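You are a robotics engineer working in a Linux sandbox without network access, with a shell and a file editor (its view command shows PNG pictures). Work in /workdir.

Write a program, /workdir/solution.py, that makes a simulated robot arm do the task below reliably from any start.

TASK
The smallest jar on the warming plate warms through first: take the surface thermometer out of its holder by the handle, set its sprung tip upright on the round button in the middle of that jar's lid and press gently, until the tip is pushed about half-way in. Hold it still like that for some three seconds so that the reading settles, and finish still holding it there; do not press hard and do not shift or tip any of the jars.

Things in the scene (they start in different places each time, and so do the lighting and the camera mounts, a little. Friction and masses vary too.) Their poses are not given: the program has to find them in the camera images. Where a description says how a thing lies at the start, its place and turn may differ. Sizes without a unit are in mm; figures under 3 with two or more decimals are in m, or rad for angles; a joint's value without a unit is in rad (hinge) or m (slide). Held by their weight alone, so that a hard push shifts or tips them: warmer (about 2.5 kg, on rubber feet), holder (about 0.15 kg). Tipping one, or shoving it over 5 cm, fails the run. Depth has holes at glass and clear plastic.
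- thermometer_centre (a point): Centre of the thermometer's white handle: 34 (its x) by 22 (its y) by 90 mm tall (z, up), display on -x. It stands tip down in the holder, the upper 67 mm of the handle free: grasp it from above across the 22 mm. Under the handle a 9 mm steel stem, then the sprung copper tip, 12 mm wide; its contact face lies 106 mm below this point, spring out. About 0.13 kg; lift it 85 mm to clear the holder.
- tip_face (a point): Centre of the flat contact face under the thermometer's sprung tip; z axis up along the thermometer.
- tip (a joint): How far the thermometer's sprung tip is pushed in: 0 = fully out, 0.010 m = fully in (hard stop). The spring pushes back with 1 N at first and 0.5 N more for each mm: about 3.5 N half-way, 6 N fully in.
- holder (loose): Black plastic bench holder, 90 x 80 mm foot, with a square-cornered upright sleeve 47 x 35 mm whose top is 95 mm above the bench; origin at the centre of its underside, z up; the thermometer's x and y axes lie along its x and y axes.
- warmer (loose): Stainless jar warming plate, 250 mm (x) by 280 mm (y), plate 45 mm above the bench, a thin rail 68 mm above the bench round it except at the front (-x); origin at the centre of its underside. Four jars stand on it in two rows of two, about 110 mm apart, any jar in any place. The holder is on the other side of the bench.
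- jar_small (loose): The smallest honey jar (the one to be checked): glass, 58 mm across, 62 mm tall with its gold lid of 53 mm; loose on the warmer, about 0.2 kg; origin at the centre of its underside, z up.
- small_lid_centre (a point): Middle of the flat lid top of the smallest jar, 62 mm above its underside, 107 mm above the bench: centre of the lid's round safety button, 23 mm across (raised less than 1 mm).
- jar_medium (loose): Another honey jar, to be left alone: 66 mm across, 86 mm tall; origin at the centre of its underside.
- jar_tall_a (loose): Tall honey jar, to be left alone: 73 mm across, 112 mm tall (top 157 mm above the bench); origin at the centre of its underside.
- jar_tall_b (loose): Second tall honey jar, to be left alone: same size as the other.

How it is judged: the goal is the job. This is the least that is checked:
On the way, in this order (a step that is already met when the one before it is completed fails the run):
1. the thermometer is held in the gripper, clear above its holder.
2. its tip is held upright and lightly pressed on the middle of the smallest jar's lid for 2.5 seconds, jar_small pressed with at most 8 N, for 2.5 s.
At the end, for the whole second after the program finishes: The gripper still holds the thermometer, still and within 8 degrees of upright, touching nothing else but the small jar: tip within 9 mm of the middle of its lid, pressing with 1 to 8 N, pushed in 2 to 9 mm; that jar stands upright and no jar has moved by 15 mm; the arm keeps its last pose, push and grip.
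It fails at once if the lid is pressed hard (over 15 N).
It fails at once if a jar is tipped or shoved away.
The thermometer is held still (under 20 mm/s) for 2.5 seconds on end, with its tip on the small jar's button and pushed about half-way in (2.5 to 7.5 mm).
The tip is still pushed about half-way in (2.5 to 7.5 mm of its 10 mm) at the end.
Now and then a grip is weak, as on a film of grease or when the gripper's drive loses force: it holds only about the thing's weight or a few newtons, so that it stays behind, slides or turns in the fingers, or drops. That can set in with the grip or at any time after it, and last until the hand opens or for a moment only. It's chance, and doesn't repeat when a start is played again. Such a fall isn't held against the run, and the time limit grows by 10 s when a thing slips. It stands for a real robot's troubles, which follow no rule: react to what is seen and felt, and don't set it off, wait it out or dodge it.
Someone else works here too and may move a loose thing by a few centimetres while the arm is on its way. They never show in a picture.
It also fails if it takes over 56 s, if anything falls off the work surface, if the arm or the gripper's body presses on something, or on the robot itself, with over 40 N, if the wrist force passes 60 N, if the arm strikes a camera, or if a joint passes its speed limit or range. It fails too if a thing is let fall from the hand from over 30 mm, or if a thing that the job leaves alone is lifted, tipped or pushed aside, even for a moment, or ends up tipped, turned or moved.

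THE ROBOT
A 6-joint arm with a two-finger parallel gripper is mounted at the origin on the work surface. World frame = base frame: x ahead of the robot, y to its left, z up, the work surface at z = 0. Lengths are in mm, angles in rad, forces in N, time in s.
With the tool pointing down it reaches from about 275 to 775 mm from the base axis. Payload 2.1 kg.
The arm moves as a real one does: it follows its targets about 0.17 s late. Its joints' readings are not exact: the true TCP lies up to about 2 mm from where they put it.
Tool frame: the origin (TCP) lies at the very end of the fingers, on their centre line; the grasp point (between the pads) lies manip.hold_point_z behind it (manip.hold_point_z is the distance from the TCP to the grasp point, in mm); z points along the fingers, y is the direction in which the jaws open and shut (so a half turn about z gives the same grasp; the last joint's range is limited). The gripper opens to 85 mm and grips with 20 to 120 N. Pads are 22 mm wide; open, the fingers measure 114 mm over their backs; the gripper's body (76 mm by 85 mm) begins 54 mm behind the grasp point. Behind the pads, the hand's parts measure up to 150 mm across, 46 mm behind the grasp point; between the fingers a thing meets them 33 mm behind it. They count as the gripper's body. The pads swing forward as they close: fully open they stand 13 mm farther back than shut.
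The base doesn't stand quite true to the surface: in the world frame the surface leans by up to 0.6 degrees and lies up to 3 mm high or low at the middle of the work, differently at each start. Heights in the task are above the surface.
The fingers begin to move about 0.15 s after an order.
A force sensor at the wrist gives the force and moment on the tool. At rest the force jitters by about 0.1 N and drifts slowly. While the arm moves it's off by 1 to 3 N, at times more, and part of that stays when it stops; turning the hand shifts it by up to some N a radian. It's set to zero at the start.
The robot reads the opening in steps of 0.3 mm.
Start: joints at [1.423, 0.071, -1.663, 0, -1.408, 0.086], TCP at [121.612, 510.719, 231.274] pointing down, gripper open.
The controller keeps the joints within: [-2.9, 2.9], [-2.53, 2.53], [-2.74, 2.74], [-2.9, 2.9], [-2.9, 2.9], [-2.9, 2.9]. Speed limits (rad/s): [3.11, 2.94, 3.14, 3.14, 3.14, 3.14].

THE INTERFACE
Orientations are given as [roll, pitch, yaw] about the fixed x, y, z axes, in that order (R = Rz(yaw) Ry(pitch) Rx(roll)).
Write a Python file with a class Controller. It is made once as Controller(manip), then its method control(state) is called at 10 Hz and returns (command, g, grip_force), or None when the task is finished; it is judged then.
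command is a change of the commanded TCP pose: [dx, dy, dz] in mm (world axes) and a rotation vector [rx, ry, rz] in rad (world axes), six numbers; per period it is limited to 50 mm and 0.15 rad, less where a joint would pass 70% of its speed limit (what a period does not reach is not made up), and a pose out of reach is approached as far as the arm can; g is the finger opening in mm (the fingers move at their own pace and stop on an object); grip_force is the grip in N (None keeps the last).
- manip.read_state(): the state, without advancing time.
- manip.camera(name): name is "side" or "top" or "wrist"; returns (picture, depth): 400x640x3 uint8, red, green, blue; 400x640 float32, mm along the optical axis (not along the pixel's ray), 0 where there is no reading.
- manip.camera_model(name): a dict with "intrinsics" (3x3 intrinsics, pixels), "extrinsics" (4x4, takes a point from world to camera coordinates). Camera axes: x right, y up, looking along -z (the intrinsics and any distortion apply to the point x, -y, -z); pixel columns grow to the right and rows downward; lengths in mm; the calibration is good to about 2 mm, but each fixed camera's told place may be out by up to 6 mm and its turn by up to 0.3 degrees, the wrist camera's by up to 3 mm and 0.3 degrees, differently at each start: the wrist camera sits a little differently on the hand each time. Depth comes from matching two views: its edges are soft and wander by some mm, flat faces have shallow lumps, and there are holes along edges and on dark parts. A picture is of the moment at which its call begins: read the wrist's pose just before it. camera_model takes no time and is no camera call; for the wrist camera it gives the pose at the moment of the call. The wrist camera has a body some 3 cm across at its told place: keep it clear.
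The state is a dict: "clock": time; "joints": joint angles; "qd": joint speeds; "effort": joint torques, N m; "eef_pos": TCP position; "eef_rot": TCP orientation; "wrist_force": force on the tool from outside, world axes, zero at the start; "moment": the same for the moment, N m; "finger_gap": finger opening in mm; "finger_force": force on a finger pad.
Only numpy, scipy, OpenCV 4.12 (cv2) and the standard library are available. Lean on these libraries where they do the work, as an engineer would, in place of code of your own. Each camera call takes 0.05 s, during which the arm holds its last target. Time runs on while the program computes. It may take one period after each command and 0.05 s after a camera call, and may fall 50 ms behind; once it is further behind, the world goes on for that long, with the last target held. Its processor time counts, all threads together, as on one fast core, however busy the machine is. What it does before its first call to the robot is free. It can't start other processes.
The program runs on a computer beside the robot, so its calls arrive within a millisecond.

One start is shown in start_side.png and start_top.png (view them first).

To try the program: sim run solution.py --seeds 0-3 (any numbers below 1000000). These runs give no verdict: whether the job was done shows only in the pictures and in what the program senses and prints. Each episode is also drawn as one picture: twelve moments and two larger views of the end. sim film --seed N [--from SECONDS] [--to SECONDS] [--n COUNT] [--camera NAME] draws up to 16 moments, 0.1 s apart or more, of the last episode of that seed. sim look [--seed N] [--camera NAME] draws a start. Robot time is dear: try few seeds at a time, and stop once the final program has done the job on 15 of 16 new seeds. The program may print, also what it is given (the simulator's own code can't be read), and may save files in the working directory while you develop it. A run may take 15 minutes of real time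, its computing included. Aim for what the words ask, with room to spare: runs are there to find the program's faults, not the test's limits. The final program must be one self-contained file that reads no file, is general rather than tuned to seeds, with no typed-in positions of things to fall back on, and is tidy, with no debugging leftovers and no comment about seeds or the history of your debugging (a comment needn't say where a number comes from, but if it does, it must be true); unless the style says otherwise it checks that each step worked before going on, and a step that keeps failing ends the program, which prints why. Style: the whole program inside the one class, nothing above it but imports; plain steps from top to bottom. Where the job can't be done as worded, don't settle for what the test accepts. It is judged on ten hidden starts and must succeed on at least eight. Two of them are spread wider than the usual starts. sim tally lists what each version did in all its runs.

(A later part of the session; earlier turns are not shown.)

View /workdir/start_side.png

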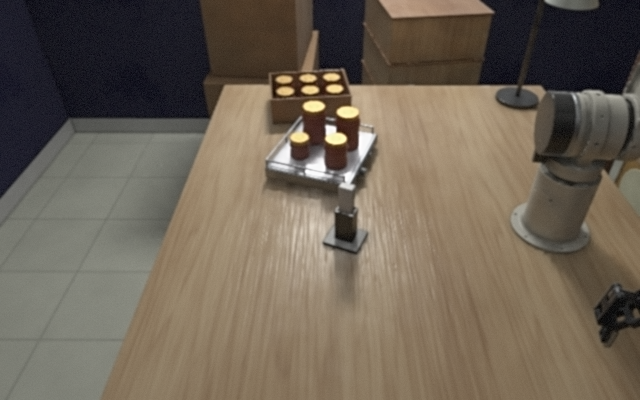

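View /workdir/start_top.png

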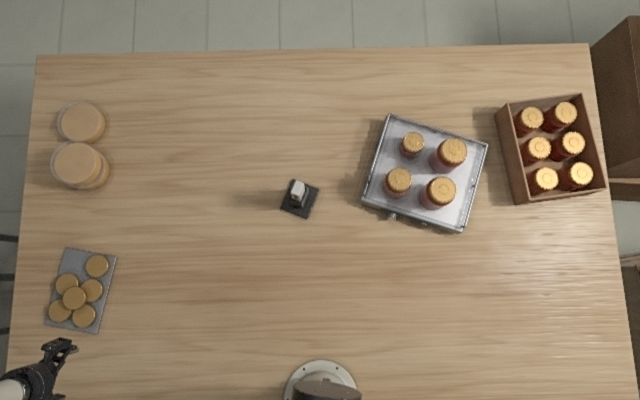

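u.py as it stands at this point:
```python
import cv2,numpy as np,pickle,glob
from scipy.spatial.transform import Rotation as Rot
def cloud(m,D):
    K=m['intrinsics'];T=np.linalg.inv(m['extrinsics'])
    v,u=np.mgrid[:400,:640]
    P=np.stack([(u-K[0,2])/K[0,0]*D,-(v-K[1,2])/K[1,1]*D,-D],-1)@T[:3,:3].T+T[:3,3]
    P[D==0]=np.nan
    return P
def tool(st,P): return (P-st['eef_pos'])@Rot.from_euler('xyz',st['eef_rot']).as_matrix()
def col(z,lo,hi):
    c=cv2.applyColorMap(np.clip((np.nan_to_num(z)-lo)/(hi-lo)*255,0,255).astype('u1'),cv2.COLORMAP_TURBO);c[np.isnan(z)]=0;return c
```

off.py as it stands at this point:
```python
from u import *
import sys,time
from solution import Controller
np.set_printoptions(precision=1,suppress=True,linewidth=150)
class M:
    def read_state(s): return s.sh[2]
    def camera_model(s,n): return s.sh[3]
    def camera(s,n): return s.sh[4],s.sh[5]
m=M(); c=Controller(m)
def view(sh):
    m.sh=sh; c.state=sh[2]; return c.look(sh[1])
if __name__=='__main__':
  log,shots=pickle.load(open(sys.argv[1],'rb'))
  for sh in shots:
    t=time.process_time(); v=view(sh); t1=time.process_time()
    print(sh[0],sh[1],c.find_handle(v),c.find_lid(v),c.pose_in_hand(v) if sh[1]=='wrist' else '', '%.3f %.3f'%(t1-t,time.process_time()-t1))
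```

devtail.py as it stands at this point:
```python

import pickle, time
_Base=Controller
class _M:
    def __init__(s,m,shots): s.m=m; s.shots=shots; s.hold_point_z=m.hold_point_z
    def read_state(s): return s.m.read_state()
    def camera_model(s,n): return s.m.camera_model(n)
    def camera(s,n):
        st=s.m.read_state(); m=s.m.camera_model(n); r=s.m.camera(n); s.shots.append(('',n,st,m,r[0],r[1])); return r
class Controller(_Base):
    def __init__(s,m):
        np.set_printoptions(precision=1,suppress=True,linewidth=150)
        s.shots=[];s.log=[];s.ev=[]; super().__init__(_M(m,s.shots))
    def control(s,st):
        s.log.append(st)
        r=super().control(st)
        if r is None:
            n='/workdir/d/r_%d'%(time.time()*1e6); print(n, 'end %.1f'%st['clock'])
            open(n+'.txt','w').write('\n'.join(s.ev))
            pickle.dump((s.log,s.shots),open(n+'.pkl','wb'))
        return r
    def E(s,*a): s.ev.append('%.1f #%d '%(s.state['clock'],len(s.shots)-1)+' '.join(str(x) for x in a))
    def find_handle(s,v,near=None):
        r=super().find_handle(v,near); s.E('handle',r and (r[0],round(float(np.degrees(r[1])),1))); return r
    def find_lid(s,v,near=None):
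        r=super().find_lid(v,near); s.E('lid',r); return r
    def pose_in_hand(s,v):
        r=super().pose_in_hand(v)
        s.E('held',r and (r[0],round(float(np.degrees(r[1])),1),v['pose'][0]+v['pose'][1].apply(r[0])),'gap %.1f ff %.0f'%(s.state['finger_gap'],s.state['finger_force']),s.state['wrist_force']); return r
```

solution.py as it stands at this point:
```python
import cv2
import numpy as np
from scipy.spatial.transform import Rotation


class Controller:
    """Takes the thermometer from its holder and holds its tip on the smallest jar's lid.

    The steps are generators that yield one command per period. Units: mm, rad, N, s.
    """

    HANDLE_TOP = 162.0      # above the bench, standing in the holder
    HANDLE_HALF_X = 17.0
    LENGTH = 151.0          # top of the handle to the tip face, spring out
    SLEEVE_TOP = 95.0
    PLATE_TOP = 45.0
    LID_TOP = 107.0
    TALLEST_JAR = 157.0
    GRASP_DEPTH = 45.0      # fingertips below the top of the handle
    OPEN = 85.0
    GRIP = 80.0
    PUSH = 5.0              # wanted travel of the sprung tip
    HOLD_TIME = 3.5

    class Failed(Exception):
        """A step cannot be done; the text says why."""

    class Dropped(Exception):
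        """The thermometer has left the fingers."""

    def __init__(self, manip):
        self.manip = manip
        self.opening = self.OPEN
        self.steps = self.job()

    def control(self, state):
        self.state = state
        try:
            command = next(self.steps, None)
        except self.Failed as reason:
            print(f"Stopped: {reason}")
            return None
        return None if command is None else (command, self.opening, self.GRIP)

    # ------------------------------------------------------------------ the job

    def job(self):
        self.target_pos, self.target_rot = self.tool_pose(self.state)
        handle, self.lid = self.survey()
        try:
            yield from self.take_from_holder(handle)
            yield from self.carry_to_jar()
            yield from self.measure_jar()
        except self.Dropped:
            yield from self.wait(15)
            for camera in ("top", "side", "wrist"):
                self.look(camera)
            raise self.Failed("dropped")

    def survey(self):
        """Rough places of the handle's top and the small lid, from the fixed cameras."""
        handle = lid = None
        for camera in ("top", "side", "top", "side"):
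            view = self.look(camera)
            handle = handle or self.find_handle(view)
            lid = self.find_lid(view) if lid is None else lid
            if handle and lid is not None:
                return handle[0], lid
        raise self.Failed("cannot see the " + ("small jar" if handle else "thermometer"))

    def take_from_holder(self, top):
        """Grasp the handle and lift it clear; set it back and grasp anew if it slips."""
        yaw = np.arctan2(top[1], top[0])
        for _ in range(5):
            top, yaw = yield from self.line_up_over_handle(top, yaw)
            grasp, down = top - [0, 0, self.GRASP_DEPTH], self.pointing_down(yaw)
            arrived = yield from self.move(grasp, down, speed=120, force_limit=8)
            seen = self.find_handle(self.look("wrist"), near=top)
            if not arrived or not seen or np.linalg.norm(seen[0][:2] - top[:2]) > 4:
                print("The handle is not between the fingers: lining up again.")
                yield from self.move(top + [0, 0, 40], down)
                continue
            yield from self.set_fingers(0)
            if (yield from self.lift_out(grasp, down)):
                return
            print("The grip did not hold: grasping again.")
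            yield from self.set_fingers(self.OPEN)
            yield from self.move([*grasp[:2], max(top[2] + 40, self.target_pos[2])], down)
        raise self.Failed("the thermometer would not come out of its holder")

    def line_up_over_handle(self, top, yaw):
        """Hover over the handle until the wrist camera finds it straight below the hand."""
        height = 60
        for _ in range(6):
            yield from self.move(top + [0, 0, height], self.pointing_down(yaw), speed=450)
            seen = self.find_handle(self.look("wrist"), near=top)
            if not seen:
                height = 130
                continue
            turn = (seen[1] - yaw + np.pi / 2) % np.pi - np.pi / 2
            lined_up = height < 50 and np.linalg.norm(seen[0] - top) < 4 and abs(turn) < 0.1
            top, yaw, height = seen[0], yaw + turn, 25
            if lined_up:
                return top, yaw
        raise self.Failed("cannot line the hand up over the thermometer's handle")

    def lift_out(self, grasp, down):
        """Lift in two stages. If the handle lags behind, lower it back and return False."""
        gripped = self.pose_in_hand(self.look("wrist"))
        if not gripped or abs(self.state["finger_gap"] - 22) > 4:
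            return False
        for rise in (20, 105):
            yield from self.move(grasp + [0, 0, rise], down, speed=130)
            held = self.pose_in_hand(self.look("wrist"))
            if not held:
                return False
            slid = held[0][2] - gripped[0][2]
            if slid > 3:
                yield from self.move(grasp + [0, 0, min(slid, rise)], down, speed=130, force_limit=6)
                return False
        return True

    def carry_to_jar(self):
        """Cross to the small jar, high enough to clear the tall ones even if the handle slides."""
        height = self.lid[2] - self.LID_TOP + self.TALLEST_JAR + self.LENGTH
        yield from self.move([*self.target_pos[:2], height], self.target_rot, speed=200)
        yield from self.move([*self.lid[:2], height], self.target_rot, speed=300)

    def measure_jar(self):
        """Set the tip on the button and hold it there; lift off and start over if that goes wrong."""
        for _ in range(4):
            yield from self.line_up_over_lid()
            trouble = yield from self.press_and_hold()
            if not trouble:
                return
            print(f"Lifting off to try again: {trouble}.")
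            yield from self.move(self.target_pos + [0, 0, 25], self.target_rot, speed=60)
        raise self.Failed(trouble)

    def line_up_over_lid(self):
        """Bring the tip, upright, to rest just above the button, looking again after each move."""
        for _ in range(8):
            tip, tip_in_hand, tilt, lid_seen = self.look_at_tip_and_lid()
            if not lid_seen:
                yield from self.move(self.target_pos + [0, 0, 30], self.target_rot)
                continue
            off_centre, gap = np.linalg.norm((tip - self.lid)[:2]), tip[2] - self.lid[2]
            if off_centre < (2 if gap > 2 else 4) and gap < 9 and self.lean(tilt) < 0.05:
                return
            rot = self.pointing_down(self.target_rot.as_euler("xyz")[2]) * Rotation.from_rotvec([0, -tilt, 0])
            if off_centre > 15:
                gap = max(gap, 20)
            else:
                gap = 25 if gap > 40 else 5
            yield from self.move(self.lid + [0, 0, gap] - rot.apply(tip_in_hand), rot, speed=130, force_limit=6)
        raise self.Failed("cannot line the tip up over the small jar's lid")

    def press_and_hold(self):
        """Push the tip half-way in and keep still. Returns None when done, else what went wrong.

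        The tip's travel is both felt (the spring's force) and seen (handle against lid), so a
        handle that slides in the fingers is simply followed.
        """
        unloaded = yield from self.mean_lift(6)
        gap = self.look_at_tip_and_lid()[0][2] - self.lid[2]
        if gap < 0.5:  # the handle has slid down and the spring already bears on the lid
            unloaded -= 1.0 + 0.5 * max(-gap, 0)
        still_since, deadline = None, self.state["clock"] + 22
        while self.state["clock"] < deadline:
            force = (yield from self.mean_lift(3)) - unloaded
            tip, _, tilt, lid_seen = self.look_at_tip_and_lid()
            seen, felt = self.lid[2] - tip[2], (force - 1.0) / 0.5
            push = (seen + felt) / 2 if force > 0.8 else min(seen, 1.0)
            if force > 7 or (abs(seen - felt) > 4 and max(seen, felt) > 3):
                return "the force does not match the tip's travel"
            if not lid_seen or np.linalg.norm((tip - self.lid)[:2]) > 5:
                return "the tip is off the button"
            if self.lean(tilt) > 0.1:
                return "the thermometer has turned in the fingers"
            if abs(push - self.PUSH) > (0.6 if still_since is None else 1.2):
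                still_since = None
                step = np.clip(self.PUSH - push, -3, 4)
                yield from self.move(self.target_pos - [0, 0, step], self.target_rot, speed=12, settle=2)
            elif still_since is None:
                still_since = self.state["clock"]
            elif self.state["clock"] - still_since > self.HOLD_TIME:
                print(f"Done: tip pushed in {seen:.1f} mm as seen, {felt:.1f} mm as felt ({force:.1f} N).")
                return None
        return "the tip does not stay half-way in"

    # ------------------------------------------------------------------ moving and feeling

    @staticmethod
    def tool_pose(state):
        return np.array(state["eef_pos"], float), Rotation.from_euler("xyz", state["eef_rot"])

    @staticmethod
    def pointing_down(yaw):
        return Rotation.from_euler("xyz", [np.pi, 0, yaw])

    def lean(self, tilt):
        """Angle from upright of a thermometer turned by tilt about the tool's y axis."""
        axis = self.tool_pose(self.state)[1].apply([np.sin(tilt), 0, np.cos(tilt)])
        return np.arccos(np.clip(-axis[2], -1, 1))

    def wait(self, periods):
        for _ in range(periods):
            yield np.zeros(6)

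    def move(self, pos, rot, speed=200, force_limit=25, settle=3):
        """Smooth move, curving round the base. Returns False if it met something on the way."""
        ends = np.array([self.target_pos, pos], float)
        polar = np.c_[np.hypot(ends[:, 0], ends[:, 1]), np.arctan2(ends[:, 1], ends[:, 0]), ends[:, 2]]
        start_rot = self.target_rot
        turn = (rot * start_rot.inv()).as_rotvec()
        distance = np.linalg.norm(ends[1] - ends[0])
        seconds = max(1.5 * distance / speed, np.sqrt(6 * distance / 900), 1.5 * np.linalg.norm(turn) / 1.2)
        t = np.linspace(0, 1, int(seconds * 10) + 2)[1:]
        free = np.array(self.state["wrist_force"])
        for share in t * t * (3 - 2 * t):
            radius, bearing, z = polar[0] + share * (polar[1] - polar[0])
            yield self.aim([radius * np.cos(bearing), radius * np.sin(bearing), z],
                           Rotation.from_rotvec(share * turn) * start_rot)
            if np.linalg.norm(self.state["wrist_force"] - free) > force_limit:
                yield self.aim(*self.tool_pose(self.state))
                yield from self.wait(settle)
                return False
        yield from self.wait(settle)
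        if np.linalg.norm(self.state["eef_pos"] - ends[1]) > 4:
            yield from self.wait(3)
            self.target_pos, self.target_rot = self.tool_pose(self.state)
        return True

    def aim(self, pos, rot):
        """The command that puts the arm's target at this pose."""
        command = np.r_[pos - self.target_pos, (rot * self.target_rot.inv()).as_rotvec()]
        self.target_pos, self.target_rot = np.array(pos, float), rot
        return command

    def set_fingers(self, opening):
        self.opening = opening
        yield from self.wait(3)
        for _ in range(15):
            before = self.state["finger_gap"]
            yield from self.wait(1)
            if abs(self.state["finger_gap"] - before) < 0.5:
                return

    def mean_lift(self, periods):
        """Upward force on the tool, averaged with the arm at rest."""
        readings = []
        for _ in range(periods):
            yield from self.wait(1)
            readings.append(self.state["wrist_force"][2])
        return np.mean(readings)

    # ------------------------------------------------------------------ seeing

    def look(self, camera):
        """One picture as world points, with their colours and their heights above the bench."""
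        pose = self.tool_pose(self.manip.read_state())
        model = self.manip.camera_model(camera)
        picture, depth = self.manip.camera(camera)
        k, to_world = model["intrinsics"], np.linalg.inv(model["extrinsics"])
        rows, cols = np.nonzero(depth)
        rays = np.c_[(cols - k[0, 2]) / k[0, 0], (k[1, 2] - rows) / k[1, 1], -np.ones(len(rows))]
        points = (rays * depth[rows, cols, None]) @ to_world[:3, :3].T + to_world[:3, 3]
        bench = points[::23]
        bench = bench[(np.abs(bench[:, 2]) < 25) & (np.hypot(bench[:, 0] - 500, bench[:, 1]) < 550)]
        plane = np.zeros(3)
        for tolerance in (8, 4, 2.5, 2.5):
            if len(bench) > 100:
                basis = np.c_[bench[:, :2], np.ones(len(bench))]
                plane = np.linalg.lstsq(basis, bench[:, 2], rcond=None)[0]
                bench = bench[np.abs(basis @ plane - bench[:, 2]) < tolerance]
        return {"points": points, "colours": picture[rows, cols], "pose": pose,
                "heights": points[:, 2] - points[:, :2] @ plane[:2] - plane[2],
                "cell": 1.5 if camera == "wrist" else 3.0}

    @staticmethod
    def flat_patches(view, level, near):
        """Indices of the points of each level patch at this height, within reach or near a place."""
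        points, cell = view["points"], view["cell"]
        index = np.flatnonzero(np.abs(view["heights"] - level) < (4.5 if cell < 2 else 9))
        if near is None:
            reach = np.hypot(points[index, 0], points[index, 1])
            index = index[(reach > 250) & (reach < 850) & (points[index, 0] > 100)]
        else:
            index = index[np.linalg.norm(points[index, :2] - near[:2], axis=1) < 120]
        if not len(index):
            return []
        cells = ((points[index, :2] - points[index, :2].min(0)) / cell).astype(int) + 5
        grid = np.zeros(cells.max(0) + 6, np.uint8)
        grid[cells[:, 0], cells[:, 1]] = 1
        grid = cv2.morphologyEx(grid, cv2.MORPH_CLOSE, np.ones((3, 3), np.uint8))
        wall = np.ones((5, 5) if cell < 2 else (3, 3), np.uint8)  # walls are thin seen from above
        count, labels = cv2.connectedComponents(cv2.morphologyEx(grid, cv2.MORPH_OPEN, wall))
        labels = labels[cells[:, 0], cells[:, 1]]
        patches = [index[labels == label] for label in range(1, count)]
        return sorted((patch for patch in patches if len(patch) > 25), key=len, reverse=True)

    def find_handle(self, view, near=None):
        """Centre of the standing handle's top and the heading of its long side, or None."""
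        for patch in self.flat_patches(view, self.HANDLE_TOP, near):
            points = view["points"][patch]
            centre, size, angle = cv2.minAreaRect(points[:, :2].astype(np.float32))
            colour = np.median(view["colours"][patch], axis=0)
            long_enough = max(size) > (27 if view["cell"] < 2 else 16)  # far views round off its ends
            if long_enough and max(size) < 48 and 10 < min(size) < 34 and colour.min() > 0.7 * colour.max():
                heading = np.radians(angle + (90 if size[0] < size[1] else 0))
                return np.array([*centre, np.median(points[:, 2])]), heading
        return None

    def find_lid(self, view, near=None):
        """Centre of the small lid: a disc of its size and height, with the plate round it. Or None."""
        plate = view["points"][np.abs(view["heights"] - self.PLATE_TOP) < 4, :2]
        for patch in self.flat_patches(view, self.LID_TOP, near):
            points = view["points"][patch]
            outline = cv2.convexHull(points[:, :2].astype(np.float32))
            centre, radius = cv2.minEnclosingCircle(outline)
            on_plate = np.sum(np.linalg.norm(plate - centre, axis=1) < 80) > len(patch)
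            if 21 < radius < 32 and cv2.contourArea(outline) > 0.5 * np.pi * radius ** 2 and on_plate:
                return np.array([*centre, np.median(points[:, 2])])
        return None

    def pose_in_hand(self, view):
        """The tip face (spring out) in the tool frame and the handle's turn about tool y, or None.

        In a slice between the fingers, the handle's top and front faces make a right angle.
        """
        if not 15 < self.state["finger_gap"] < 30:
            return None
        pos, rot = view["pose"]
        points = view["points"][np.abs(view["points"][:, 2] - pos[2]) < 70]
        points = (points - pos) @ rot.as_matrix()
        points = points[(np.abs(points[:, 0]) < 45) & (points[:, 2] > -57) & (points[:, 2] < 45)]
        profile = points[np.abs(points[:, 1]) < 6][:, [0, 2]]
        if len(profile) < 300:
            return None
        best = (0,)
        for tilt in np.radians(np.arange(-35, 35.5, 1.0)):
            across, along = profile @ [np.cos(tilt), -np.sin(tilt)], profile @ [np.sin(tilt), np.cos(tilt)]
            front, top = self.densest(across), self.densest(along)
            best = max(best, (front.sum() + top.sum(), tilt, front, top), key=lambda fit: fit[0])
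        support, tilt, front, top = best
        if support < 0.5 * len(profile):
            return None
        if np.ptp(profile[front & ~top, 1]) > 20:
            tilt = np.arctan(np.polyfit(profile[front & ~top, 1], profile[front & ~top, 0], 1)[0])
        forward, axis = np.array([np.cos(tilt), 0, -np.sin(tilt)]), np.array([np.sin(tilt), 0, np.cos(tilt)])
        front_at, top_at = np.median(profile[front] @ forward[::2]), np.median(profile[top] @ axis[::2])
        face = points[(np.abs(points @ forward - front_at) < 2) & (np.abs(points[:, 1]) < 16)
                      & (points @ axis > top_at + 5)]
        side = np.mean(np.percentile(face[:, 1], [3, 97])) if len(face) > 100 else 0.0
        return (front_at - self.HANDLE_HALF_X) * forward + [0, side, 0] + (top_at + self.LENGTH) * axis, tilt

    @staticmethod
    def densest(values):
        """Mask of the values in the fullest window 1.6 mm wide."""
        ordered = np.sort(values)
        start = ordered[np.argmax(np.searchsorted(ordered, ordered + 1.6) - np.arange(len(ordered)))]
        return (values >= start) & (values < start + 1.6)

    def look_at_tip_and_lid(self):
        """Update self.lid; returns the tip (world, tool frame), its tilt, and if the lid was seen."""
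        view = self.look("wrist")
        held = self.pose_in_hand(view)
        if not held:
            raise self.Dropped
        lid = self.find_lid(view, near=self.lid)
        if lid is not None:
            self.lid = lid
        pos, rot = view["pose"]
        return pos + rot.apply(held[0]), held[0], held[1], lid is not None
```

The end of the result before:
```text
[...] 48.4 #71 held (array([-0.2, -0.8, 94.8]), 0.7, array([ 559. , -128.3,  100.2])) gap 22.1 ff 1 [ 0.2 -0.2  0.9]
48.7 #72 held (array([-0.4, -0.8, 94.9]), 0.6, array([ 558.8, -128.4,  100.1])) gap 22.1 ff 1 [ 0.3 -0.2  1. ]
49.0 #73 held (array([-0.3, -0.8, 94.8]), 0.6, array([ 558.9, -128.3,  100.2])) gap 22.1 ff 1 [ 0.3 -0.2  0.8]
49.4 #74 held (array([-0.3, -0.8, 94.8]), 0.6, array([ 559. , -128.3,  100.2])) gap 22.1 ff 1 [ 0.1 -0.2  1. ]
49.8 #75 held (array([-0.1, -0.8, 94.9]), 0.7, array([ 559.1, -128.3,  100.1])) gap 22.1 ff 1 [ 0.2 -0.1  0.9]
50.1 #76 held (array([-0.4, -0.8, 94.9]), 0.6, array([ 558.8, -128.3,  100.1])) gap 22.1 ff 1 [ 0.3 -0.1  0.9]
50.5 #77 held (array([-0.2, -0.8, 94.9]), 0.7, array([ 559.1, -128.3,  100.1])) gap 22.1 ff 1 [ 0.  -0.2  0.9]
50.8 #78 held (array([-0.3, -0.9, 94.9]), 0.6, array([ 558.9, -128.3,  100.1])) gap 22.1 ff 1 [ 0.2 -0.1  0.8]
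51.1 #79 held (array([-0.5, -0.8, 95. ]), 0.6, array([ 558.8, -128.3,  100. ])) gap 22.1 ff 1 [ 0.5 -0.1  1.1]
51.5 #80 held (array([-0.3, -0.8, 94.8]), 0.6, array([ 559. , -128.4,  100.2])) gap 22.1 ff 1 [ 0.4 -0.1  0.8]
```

```bash
cd /workdir; rm d/r_*; sed -i "s/pickle.dump((s.log,s.shots),/pickle.dump((s.log,s.shots[:45]),/" devtail.py
cat > f_palm.py <<'E'
_Dev=Controller
class Controller(_Dev):
    def press_and_hold(s):
        f0=yield from s.mean_lift(5)
        yield from s.move(s.target_pos-[0,0,7],s.target_rot,speed=20)
        s.opening=22.005
        for k in range(20):
            yield from s.move(s.target_pos-[0,0,2],s.target_rot,speed=20,settle=2)
            f=(yield from s.mean_lift(2))-f0
            s.look('wrist'); print(len(s.shots)-1,round(s.state['eef_pos'][2]-s.lid[2],1),round(f,2),s.state['finger_force'],s.state['wrist_force'])
            if f>4.5: break
        return None
E
cat solution.py devtail.py f_palm.py > dev.py; sim run dev.py --seeds 19
cat > prof.py <<'E'
from u import *
import sys
log,sh=pickle.load(open(sorted(glob.glob('d/r_*.pkl'))[-1],'rb'))
r=[]
for i in map(int,sys.argv[1:]):
    tag,c,st,m,im,D=sh[i]
    Q=tool(st,cloud(m,D)); k=(np.abs(Q[...,0])<60)&(np.abs(Q[...,1])<6)&(Q[...,2]>-100)&(Q[...,2]<130)
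    a=np.full((700,400,3),(90,40,0),'u1')
    for p,c_ in zip(Q[k],im[k][:,::-1]): cv2.circle(a,(int(200+p[0]*3),int(300+p[2]*3)),1,c_.tolist(),-1)
    cv2.line(a,(200,0),(200,800),(0,255,0));cv2.line(a,(0,300),(900,300),(0,255,0));cv2.line(a,(0,150),(900,150),(0,155,0))
    r.append(np.vstack([im[:,120:520,::-1],a]))
cv2.imwrite('d/a.png',np.hstack(r))
E
python3 prof.py -9 -6 -3 -1
```

View /workdir/d/a.png

```text
seed 19: ran (18.35 s)
  peaks (forces smoothed over 0.04 s; joint_speed as a share of its limit): {'wrist_N': 7.69, 'joint_speed': 0.28}
  printed:
    10 102.0 3.0 1.2762130424380302 [ 0.1 -0.4  1.6]
    11 100.0 3.72 1.5191044472157955 [-0.  -0.3  2.1]
    12 98.0 4.3 1.6665763780474663 [ 0.2 -0.7  2.9]
    13 96.0 4.49 1.7359712161123753 [-0.  -0.4  2.8]
    14 94.0 4.81 1.801120899617672 [-0.  -0.3  3.2]
    /workdir/d/r_1799215569062635 end 17.0
seed 19 drawn, picture: /workdir/pics/film_24_19.png
1 run
```

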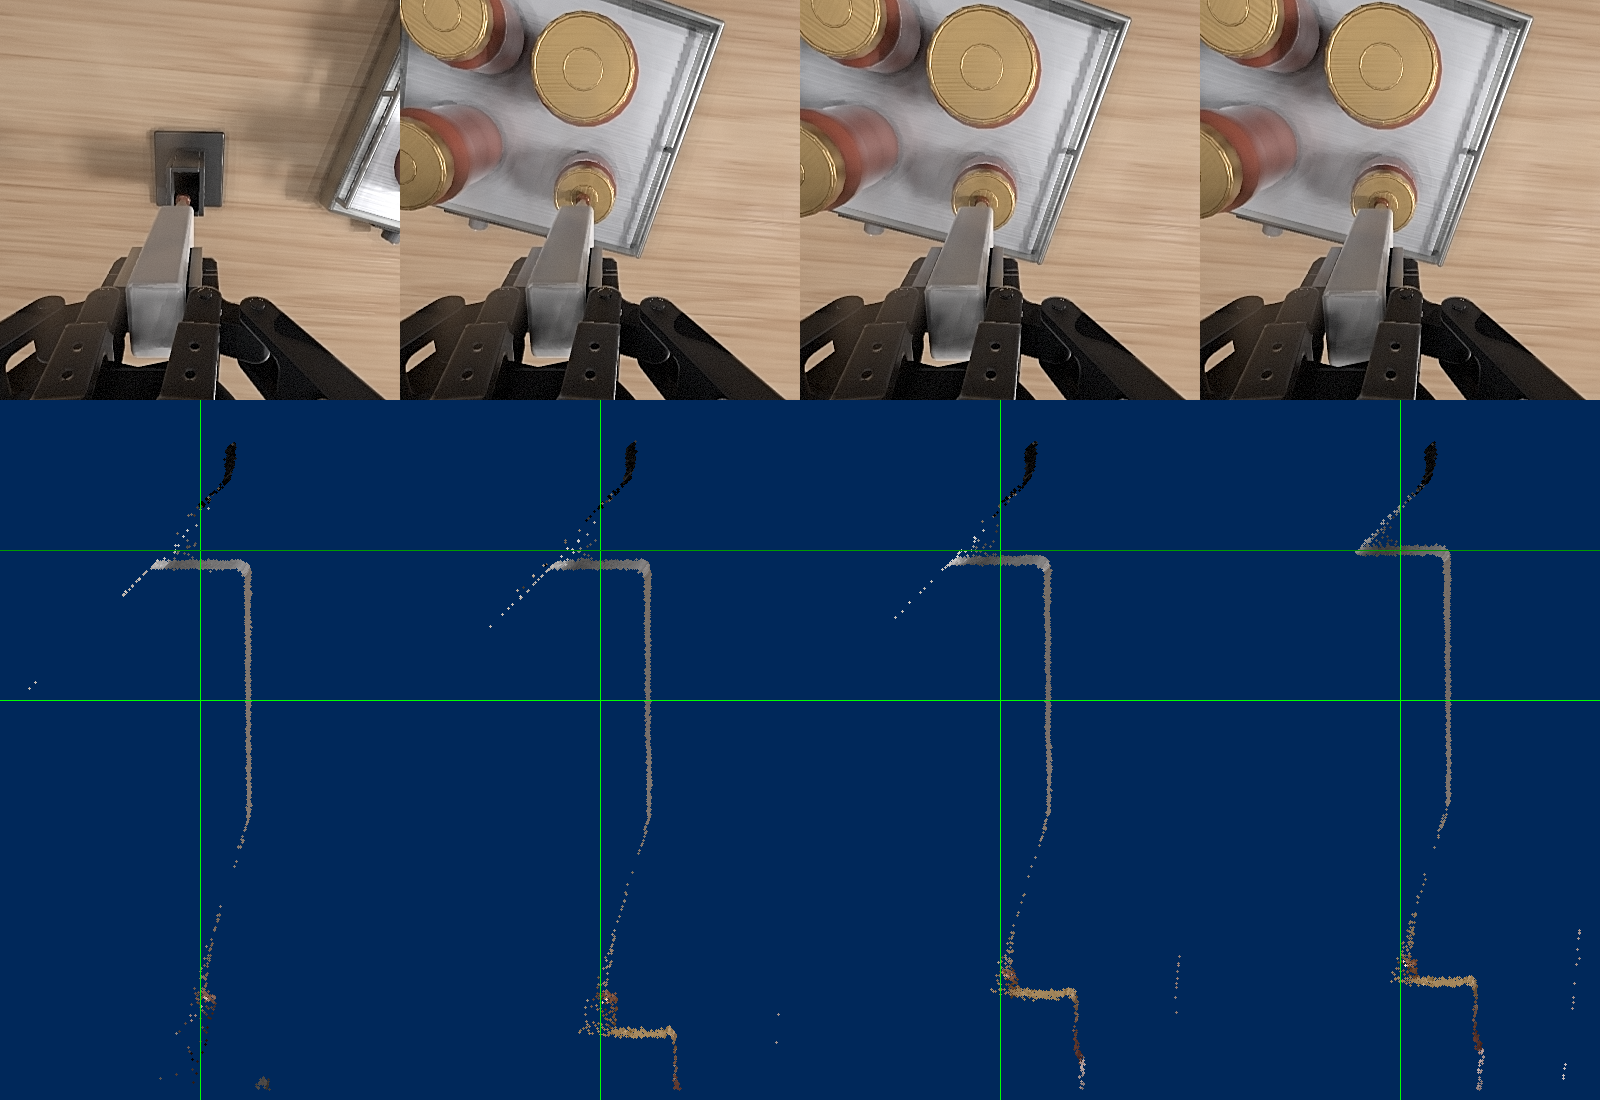

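```bash
cd /workdir; python3 - <<'E'
s=open('solution.py').read()
def between(a,b,new):
    global s
    i=s.index(a); j=s.index(b,i); s=s[:i]+new+s[j:]
def rep(a,b):
    global s
    assert s.count(a)==1,a
    s=s.replace(a,b)
rep("    SLEEVE_TOP = 95.0\n","")
rep("GRASP_DEPTH = 45.0","GRASP_DEPTH = 48.0")
rep('''    class Dropped(Exception):
        """The thermometer has left the fingers."""''','''    class LostGrip(Exception):
        """The hand does not carry the thermometer and may open to grasp it anew."""''')
between("    def job(self):","    def line_up_over_handle",'''    def job(self):
        self.target_pos, self.target_rot = self.tool_pose(self.state)
        self.survey()
        for _ in range(4):
            try:
                yield from self.grasp_handle()
                yield from self.lift_out()
                yield from self.carry_to_jar()
                yield from self.measure_jar()
                return
            except self.LostGrip as reason:
                print(f"Grasping again: {reason}.")
                yield from self.set_fingers(self.OPEN)
                height = max(self.handle[2] + 50, self.target_pos[2])
                yield from self.move([*self.target_pos[:2], height], self.target_rot)
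        raise self.Failed("the grip on the thermometer keeps failing")

    def survey(self):
        """Rough places of the handle's top and the small lid, from the fixed cameras."""
        handle = self.lid = None
        for camera in ("top", "side") * 4:
            view = self.look(camera)
            handle = handle or self.find_handle(view)
            self.lid = self.find_lid(view) if self.lid is None else self.lid
            if handle and self.lid is not None:
                self.handle = handle[0]
                self.yaw = np.arctan2(self.handle[1], self.handle[0])
                return
        raise self.Failed("cannot see the " + ("small jar" if handle else "thermometer"))

    def grasp_handle(self):
        """Lower the open fingers round the handle, check that it is still there, and close."""
        for _ in range(4):
            yield from self.line_up_over_handle()
            down = self.pointing_down(self.yaw)
            arrived = yield from self.move(self.handle - [0, 0, self.GRASP_DEPTH], down, speed=120, force_limit=8)
            seen = self.find_handle(self.look("wrist"), near=self.handle)
            if arrived and seen and np.linalg.norm((seen[0] - self.handle)[:2]) < 4:
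                break
            print("The handle is not between the fingers: lining up again.")
            yield from self.move(self.handle + [0, 0, 40], down)
        else:
            raise self.Failed("cannot get the fingers round the thermometer's handle")
        yield from self.set_fingers(0)
        if abs(self.state["finger_gap"] - self.HANDLE_Y) > 4:
            raise self.LostGrip("the fingers did not close on the handle")

''')
between("    def line_up_over_handle","    def measure_jar",'''    def line_up_over_handle(self):
        """Hover over the handle until the wrist camera finds it straight below the hand."""
        height, seen = 60, None
        for _ in range(5):
            yield from self.move(self.handle + [0, 0, height], self.pointing_down(self.yaw), speed=450)
            seen = self.find_handle(self.look("wrist"), near=self.handle)
            if not seen:
                height = 130
                continue
            turn = (seen[1] - self.yaw + np.pi / 2) % np.pi - np.pi / 2
            lined_up = height < 50 and np.linalg.norm(seen[0] - self.handle) < 4 and abs(turn) < 0.1
            self.handle, self.yaw, height = seen[0], self.yaw + turn, 25
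            if lined_up:
                return
        raise self.Failed("cannot line up over the handle" if seen else "the thermometer is not in its holder")

    def lift_out(self):
        """Lift clear in two stages. If the grip proves weak, set the thermometer back in the holder."""
        seat, gripped, _ = self.look_at_tip()
        for rise in (20, 105):
            yield from self.place_tip(seat + [0, 0, rise], gripped, speed=130)
            tip, in_hand, tilt = self.look_at_tip()
            if in_hand[2] - gripped[2] > 3 or self.state["finger_force"] < 10:
                yield from self.place_tip([*seat[:2], tip[2]], in_hand, tilt)
                yield from self.place_tip(seat, in_hand, tilt, speed=130, force_limit=6)
                if self.look_at_tip()[0][2] - seat[2] < 5:
                    raise self.LostGrip("the grip is weak")
                print("The thermometer will not go back in its holder: keeping hold of it.")
                return

    def carry_to_jar(self):
        """Cross to the small jar, high enough to clear the tall ones even if the handle slides."""
        height = self.lid[2] - self.LID_TOP + self.TALLEST_JAR + self.LENGTH
        for place in (self.target_pos, self.lid):
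            if not (yield from self.move([*place[:2], height], self.target_rot, speed=250)):
                raise self.Failed("the hand met something on its way to the jar")
            self.look_at_tip()

''')
rep("self.target_pos + [0, 0, 25], self.target_rot, speed=60","self.target_pos + [0, 0, 15], self.target_rot, speed=60")
rep("    HANDLE_HALF_X = 17.0\n","    HANDLE_X = 34.0\n    HANDLE_Y = 22.0\n")
between("    def line_up_over_lid","    # ------------------------------------------------------------------ moving",'''    def line_up_over_lid(self):
        """Bring the tip, upright, to rest just above the button, looking again after each move."""
        for _ in range(8):
            tip, in_hand, tilt = self.look_at_tip()
            if not self.update_lid():
                yield from self.move(self.target_pos + [0, 0, 30], self.target_rot)
                continue
            off_centre, gap = np.linalg.norm((tip - self.lid)[:2]), tip[2] - self.lid[2]
            if off_centre < (2 if gap > 2 else 4) and gap < 9 and self.lean(tilt) < 0.05:
                return
            height = max(gap, 20) if off_centre > 15 else 25 if gap > 40 else 5
            yield from self.place_tip(self.lid + [0, 0, height], in_hand, tilt, speed=130, force_limit=6)
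        raise self.Failed("cannot line the tip up over the small jar's lid")

    def press_and_hold(self):
        """Push the tip half-way in and keep still. Returns None when done, else what went wrong.

        The tip's travel is both felt (the spring's force) and seen (handle against lid). A handle
        that slides up in the fingers is followed until it holds again or rests against the palm.
        """
        unloaded = yield from self.mean_lift(6)
        tip, before, _ = self.look_at_tip()
        if tip[2] - self.lid[2] < 0.5:  # the handle has slid down and the spring already bears on the lid
            unloaded -= self.PRELOAD + self.STIFFNESS * max(self.lid[2] - tip[2], 0)
        still_since, deadline, unseen = None, self.state["clock"] + 25, 0
        while self.state["clock"] < deadline:
            force = (yield from self.mean_lift(3)) - unloaded
            tip, in_hand, tilt = self.look_at_tip()
            unseen = 0 if self.update_lid() else unseen + 1
            seen, felt = self.lid[2] - tip[2], (force - self.PRELOAD) / self.STIFFNESS
            push = (seen + felt) / 2 if force > 0.8 else min(seen, 1.0)
            if force > 7 or (abs(seen - felt) > 3.5 and max(seen, felt) > 3):
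                return "the force does not match the tip's travel"
            if unseen > 1 or np.linalg.norm((tip - self.lid)[:2]) > 6:
                return "the tip is off the button"
            if self.lean(tilt) > 0.1:
                return "the thermometer has turned in the fingers"
            if abs(push - self.PUSH) > (0.6 if still_since is None else 1.2):
                slid = np.clip(before[2] - in_hand[2], 0, 2) if push < self.PUSH else 0
                still_since, before = None, in_hand
                step = np.clip(self.PUSH - push + slid, -3, 5)
                yield from self.move(self.target_pos - [0, 0, step], self.target_rot, speed=15, settle=2)
            elif still_since is None:
                still_since = self.state["clock"]
            elif self.state["clock"] - still_since > self.HOLD_TIME:
                print(f"Done: tip pushed in {seen:.1f} mm as seen, {felt:.1f} mm as felt ({force:.1f} N).")
                return None
        return "the tip does not stay half-way in"

''')
rep("    HOLD_TIME","    PRELOAD = 1.0           # of the tip's spring\n    STIFFNESS = 0.5\n    HOLD_TIME")
rep('''    def aim(self''','''    def place_tip(self, place, in_hand, tilt=0.0, **limits):
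        """Move the tip to a place, leaning the hand so that the thermometer stands upright."""
        rot = self.pointing_down(self.yaw) * Rotation.from_rotvec([0, -tilt, 0])
        yield from self.move(place - rot.apply(in_hand), rot, **limits)

    def aim(self''')
i=s.index("    def pose_in_hand")
s=s[:i]+'''    def pose_in_hand(self, view):
        """The tip face (spring out) in the tool frame and the handle's turn about tool y, or None.

        In a slice between the fingers, the handle's front face is a line that ends at its top.
        """
        pos, rot = view["pose"]
        points = (view["points"][np.abs(view["points"][:, 2] - pos[2]) < 100] - pos) @ rot.as_matrix()
        points = points[(np.abs(points[:, 0]) < 50) & (points[:, 2] > -self.PALM) & (points[:, 2] < 60)]
        profile = points[np.abs(points[:, 1]) < 6][:, [0, 2]]
        if len(profile) < 200:
            return None
        lines = [self.densest(profile @ [np.cos(tilt), -np.sin(tilt)]) for tilt in np.radians(np.arange(-35, 36))]
        front = profile[max(lines, key=np.count_nonzero)]
        if len(front) < 100 or np.ptp(front[:, 1]) < 30:
            return None
        tilt = np.arctan(np.polyfit(front[:, 1], front[:, 0], 1)[0])
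        forward, axis = np.array([np.cos(tilt), 0, -np.sin(tilt)]), np.array([np.sin(tilt), 0, np.cos(tilt)])
        front_at = np.median(front @ forward[::2])
        behind, along = front_at - points @ forward, points @ axis
        top = along[(np.abs(points[:, 1]) < 6) & (behind > 2) & (behind < 14)
                    & (np.abs(along - np.percentile(front @ axis[::2], 1)) < 6)]
        if len(top) < 20:
            return None
        top_at = np.median(top)
        face = points[(np.abs(behind) < 2) & (np.abs(points[:, 1]) < 16) & (along > top_at + 5)]
        side = np.mean(np.percentile(face[:, 1], [3, 97]))
        return (front_at - self.HANDLE_X / 2) * forward + [0, side, 0] + (top_at + self.LENGTH) * axis, tilt

    @staticmethod
    def densest(values):
        """Mask of the values in the fullest window 1.6 mm wide."""
        ordered = np.sort(values)
        start = ordered[np.argmax(np.searchsorted(ordered, ordered + 1.6) - np.arange(len(ordered)))]
        return (values >= start) & (values < start + 1.6)

    def look_at_tip(self):
        """Take a wrist picture. Returns the tip in the world, the tip in the tool frame, and its tilt."""
        for _ in range(4):
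            self.view = self.look("wrist")
            if self.manip.read_state()["finger_gap"] < self.HANDLE_Y / 2:
                raise self.LostGrip("the thermometer has left the fingers")
            held = self.pose_in_hand(self.view)
            if held:
                pos, rot = self.view["pose"]
                return pos + rot.apply(held[0]), *held
        raise self.Failed("cannot make out the thermometer between the fingers")

    def update_lid(self):
        """Take the lid's place from the last wrist picture. Returns whether it was seen."""
        lid = self.find_lid(self.view, near=self.lid)
        if lid is not None:
            self.lid = lid
        return lid is not None
'''
rep("    OPEN = 85.0","    PALM = 75.0             # behind the fingertips: as far as the handle can slide up\n    OPEN = 85.0")
open('solution.py','w').write(s)
E
cat > t2.py <<'E'
from off import *
import time
for f in sorted(glob.glob('d/r_*.pkl'))+sorted(glob.glob('old/r_*.pkl')):
  log,shots=pickle.load(open(f,'rb')); o=[]
  for sh in shots:
    if sh[1]=='wrist' and sh[2]['finger_gap']<30:
        v=view(sh);t=time.time();h=c.pose_in_hand(v);t=time.time()-t; o.append([*h[0],np.degrees(h[1])] if h else [np.nan]*4)
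  o=np.array(o); print(o.mean(0),np.ptp(o,axis=0),round(t,3))
E
python3 t2.py
cat > f_weak.py <<'E'
_Dev=Controller
class Controller(_Dev):
    def press_and_hold(s):
        s.opening=22.01
        return (yield from super().press_and_hold())
E
cat solution.py devtail.py f_weak.py > dev.py; sim run dev.py --seeds 19; grep held $(ls d/r_*.txt|tail -1) | sed 's/array//g'
```

```text
[  0.   -0.7 105.1   0.5] [0.8 0.4 4.7 0.4] 0.024
[ -2.1   0.6 106.4  -0.3] [0.3 0.4 0.1 0.2] 0.023
[  0.8   0.6 106.    0.3] [0.9 0.2 0.2 0.4] 0.017
[ -2.1  -1.1 106.3  -0.5] [0.7 0.4 0.1 0.3] 0.022
[ -0.6   0.9 106.2   0. ] [0.3 0.3 0.1 0.2] 0.02
[ -1.    1.1 106.1  -0.3] [0.4 0.2 0.1 0.2] 0.019
[ -1.7   1.4 106.1  -0.4] [0.7 0.3 0.1 0.3] 0.017
[  0.1  -0.2 106.1  -0.1] [0.3 0.3 0.1 0.1] 0.018
[ -1.8  -1.1 105.9  -0.6] [0.9 0.3 0.1 0.4] 0.02
[ -1.5   1.7 106.1  -0.2] [0.4 0.4 0.1 0.2] 0.021
[ -1.1  -0.2 106.3  -0.2] [0.4 0.3 0.1 0.2] 0.021
[ -1.5   2.  106.1  -0.2] [0.4 0.4 0.1 0.2] 0.019
[  0.5   0.5 106.6   0.2] [0.9 0.4 0.1 0.4] 0.016
[  1.2   1.5 106.2   0.1] [0.5 0.6 0.1 0.2] 0.017
[ -0.5   1.2 106.1   0.1] [0.4 0.3 0.1 0.2] 0.016
[  1.3   1.  106.1   0.5] [0.8 0.4 0.1 0.4] 0.028
[ -1.2  -1.9 105.8  -0.3] [0.4 0.3 0.1 0.2] 0.019
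[ -0.4  -0.  106.    0.2] [0.5 0.3 0.1 0.2] 0.017
seed 19: ran (25.02 s, 0.07 s of it while the program computed)
  peaks (forces smoothed over 0.04 s; joint_speed as a share of its limit): {'wrist_N': 8.04, 'joint_speed': 0.28}
  printed:
    Done: tip pushed in 5.1 mm as seen, 5.7 mm as felt (3.9 N).
    /workdir/d/r_1799215743798156 end 23.6
seed 19 drawn, picture: /workdir/pics/film_25_19.png
1 run
5.2 #4 held (([  0.2,  -1.1, 102.9]), 0.6, ([548.7, 238.2,  12.2])) gap 21.1 ff 79 [-0.1  1.1  8.1]
6.0 #5 held (([  0.3,  -0.9, 103. ]), 0.6, ([548.8, 237.9,  31.8])) gap 21.1 ff 78 [-0.1 -0.3 -1.3]
7.3 #6 held (([  0.2,  -0.8, 103. ]), 0.6, ([548.6, 237.8, 116.6])) gap 21.1 ff 78 [ 0.  -0.1 -1.6]
8.4 #7 held (([  0.1,  -0.6, 102.9]), 0.6, ([548.5, 237.7, 198.7])) gap 21.1 ff 78 [ 0.2  0.  -1.5]
11.0 #8 held (([  0.3,  -0.7, 103. ]), 0.6, ([ 564.7, -121. ,  199.2])) gap 21.1 ff 78 [-0.1  0.6 -1.7]
11.0 #9 held (([ -0.4,  -0.7, 102.9]), 0.3, ([ 564. , -121.1,  199.3])) gap 21.1 ff 78 [-0.1  0.6 -1.7]
12.2 #10 held (([ -0.4,  -0.7, 103. ]), 0.3, ([ 559.5, -128.6,  131.4])) gap 21.1 ff 78 [ 0.2 -0.1 -1.1]
12.9 #11 held (([  0.2,  -0.7, 103. ]), 0.6, ([ 559.5, -128.4,  111.1])) gap 21.1 ff 78 [ 0.3  0.1 -1.3]
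13.6 #12 held (([  0. ,  -0.8, 108.3]), 0.9, ([ 559.3, -128.3,  105.6])) gap 22.1 ff 0 [-0.2  0.3 -0.3]
13.9 #13 held (([  0.1,  -0.7, 108.3]), 0.9, ([ 559.4, -128.4,  105.5])) gap 22.1 ff 0 [-0.   0.5 -0.2]
15.0 #14 held (([ -0.3,  -0.8, 106.1]), 0.7, ([ 559. , -128.2,  103.6])) gap 22.1 ff 1 [-0.  -0.5  0.9]
16.1 #15 held (([ -0.1,  -0.8, 102.3]), 0.8, ([ 559.2, -128.3,  102.9])) gap 22.1 ff 1 [ 0.1 -0.1  1. ]
17.0 #16 held (([-0. , -0.8, 99. ]), 0.8, ([ 559.3, -128.2,  102.6])) gap 22.1 ff 1 [0.1 0.1 1.2]
17.9 #17 held (([-0.1, -0.8, 95.9]), 0.8, ([ 559.3, -128.2,  102.2])) gap 22.1 ff 1 [ 0.1 -0.3  1.1]
18.9 #18 held (([-0.1, -0.8, 92.9]), 0.8, ([ 559.3, -128.2,  102. ])) gap 22.1 ff 1 [ 0.2 -0.4  1.6]
19.8 #19 held (([-0. , -0.8, 91.1]), 0.8, ([ 559.4, -128.1,  100.9])) gap 22.1 ff 1 [-0.1 -0.1  2.3]
20.1 #20 held (([-0.1, -0.8, 91.1]), 0.8, ([ 559.2, -128.2,  100.9])) gap 22.1 ff 1 [-0.  0.  2.]
20.4 #21 held (([-0. , -0.9, 91.1]), 0.9, ([ 559.3, -128.1,  100.9])) gap 22.1 ff 1 [ 0.1 -0.1  2.3]
20.8 #22 held (([-0.1, -0.9, 91.1]), 0.8, ([ 559.3, -128.1,  100.9])) gap 22.1 ff 1 [ 0.1 -0.   2.2]
21.1 #23 held (([-0.1, -0.8, 91.1]), 0.8, ([ 559.3, -128.1,  100.9])) gap 22.1 ff 1 [ 0.  -0.3  2.2]
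21.5 #24 held (([-0.1, -0.9, 91.1]), 0.8, ([ 559.3, -128.1,  100.9])) gap 22.1 ff 1 [ 0.3 -0.3  2.2]
21.9 #25 held (([-0.1, -0.8, 91.1]), 0.8, ([ 559.3, -128.1,  100.9])) gap 22.1 ff 1 [ 0.1 -0.1  2.1]
22.2 #26 held (([-0.2, -0.9, 91.2]), 0.8, ([ 559.2, -128.1,  100.8])) gap 22.1 ff 1 [-0.1 -0.2  2.2]
22.6 #27 held (([-0.2, -0.9, 91.1]), 0.8, ([ 559.2, -128.1,  100.9])) gap 22.1 ff 1 [ 0.2 -0.3  2.1]
22.9 #28 held (([-0.1, -0.9, 91.2]), 0.8, ([ 559.3, -128.1,  100.8])) gap 22.1 ff 1 [ 0.3 -0.3  2.2]
23.2 #29 held (([-0.1, -0.8, 91.1]), 0.8, ([ 559.3, -128.2,  100.9])) gap 22.1 ff 1 [ 0.  -0.2  2.2]
23.6 #30 held (([-0.1, -0.8, 91.1]), 0.8, ([ 559.3, -128.1,  100.9])) gap 22.1 ff 1 [ 0.2 -0.3  2.3]
```

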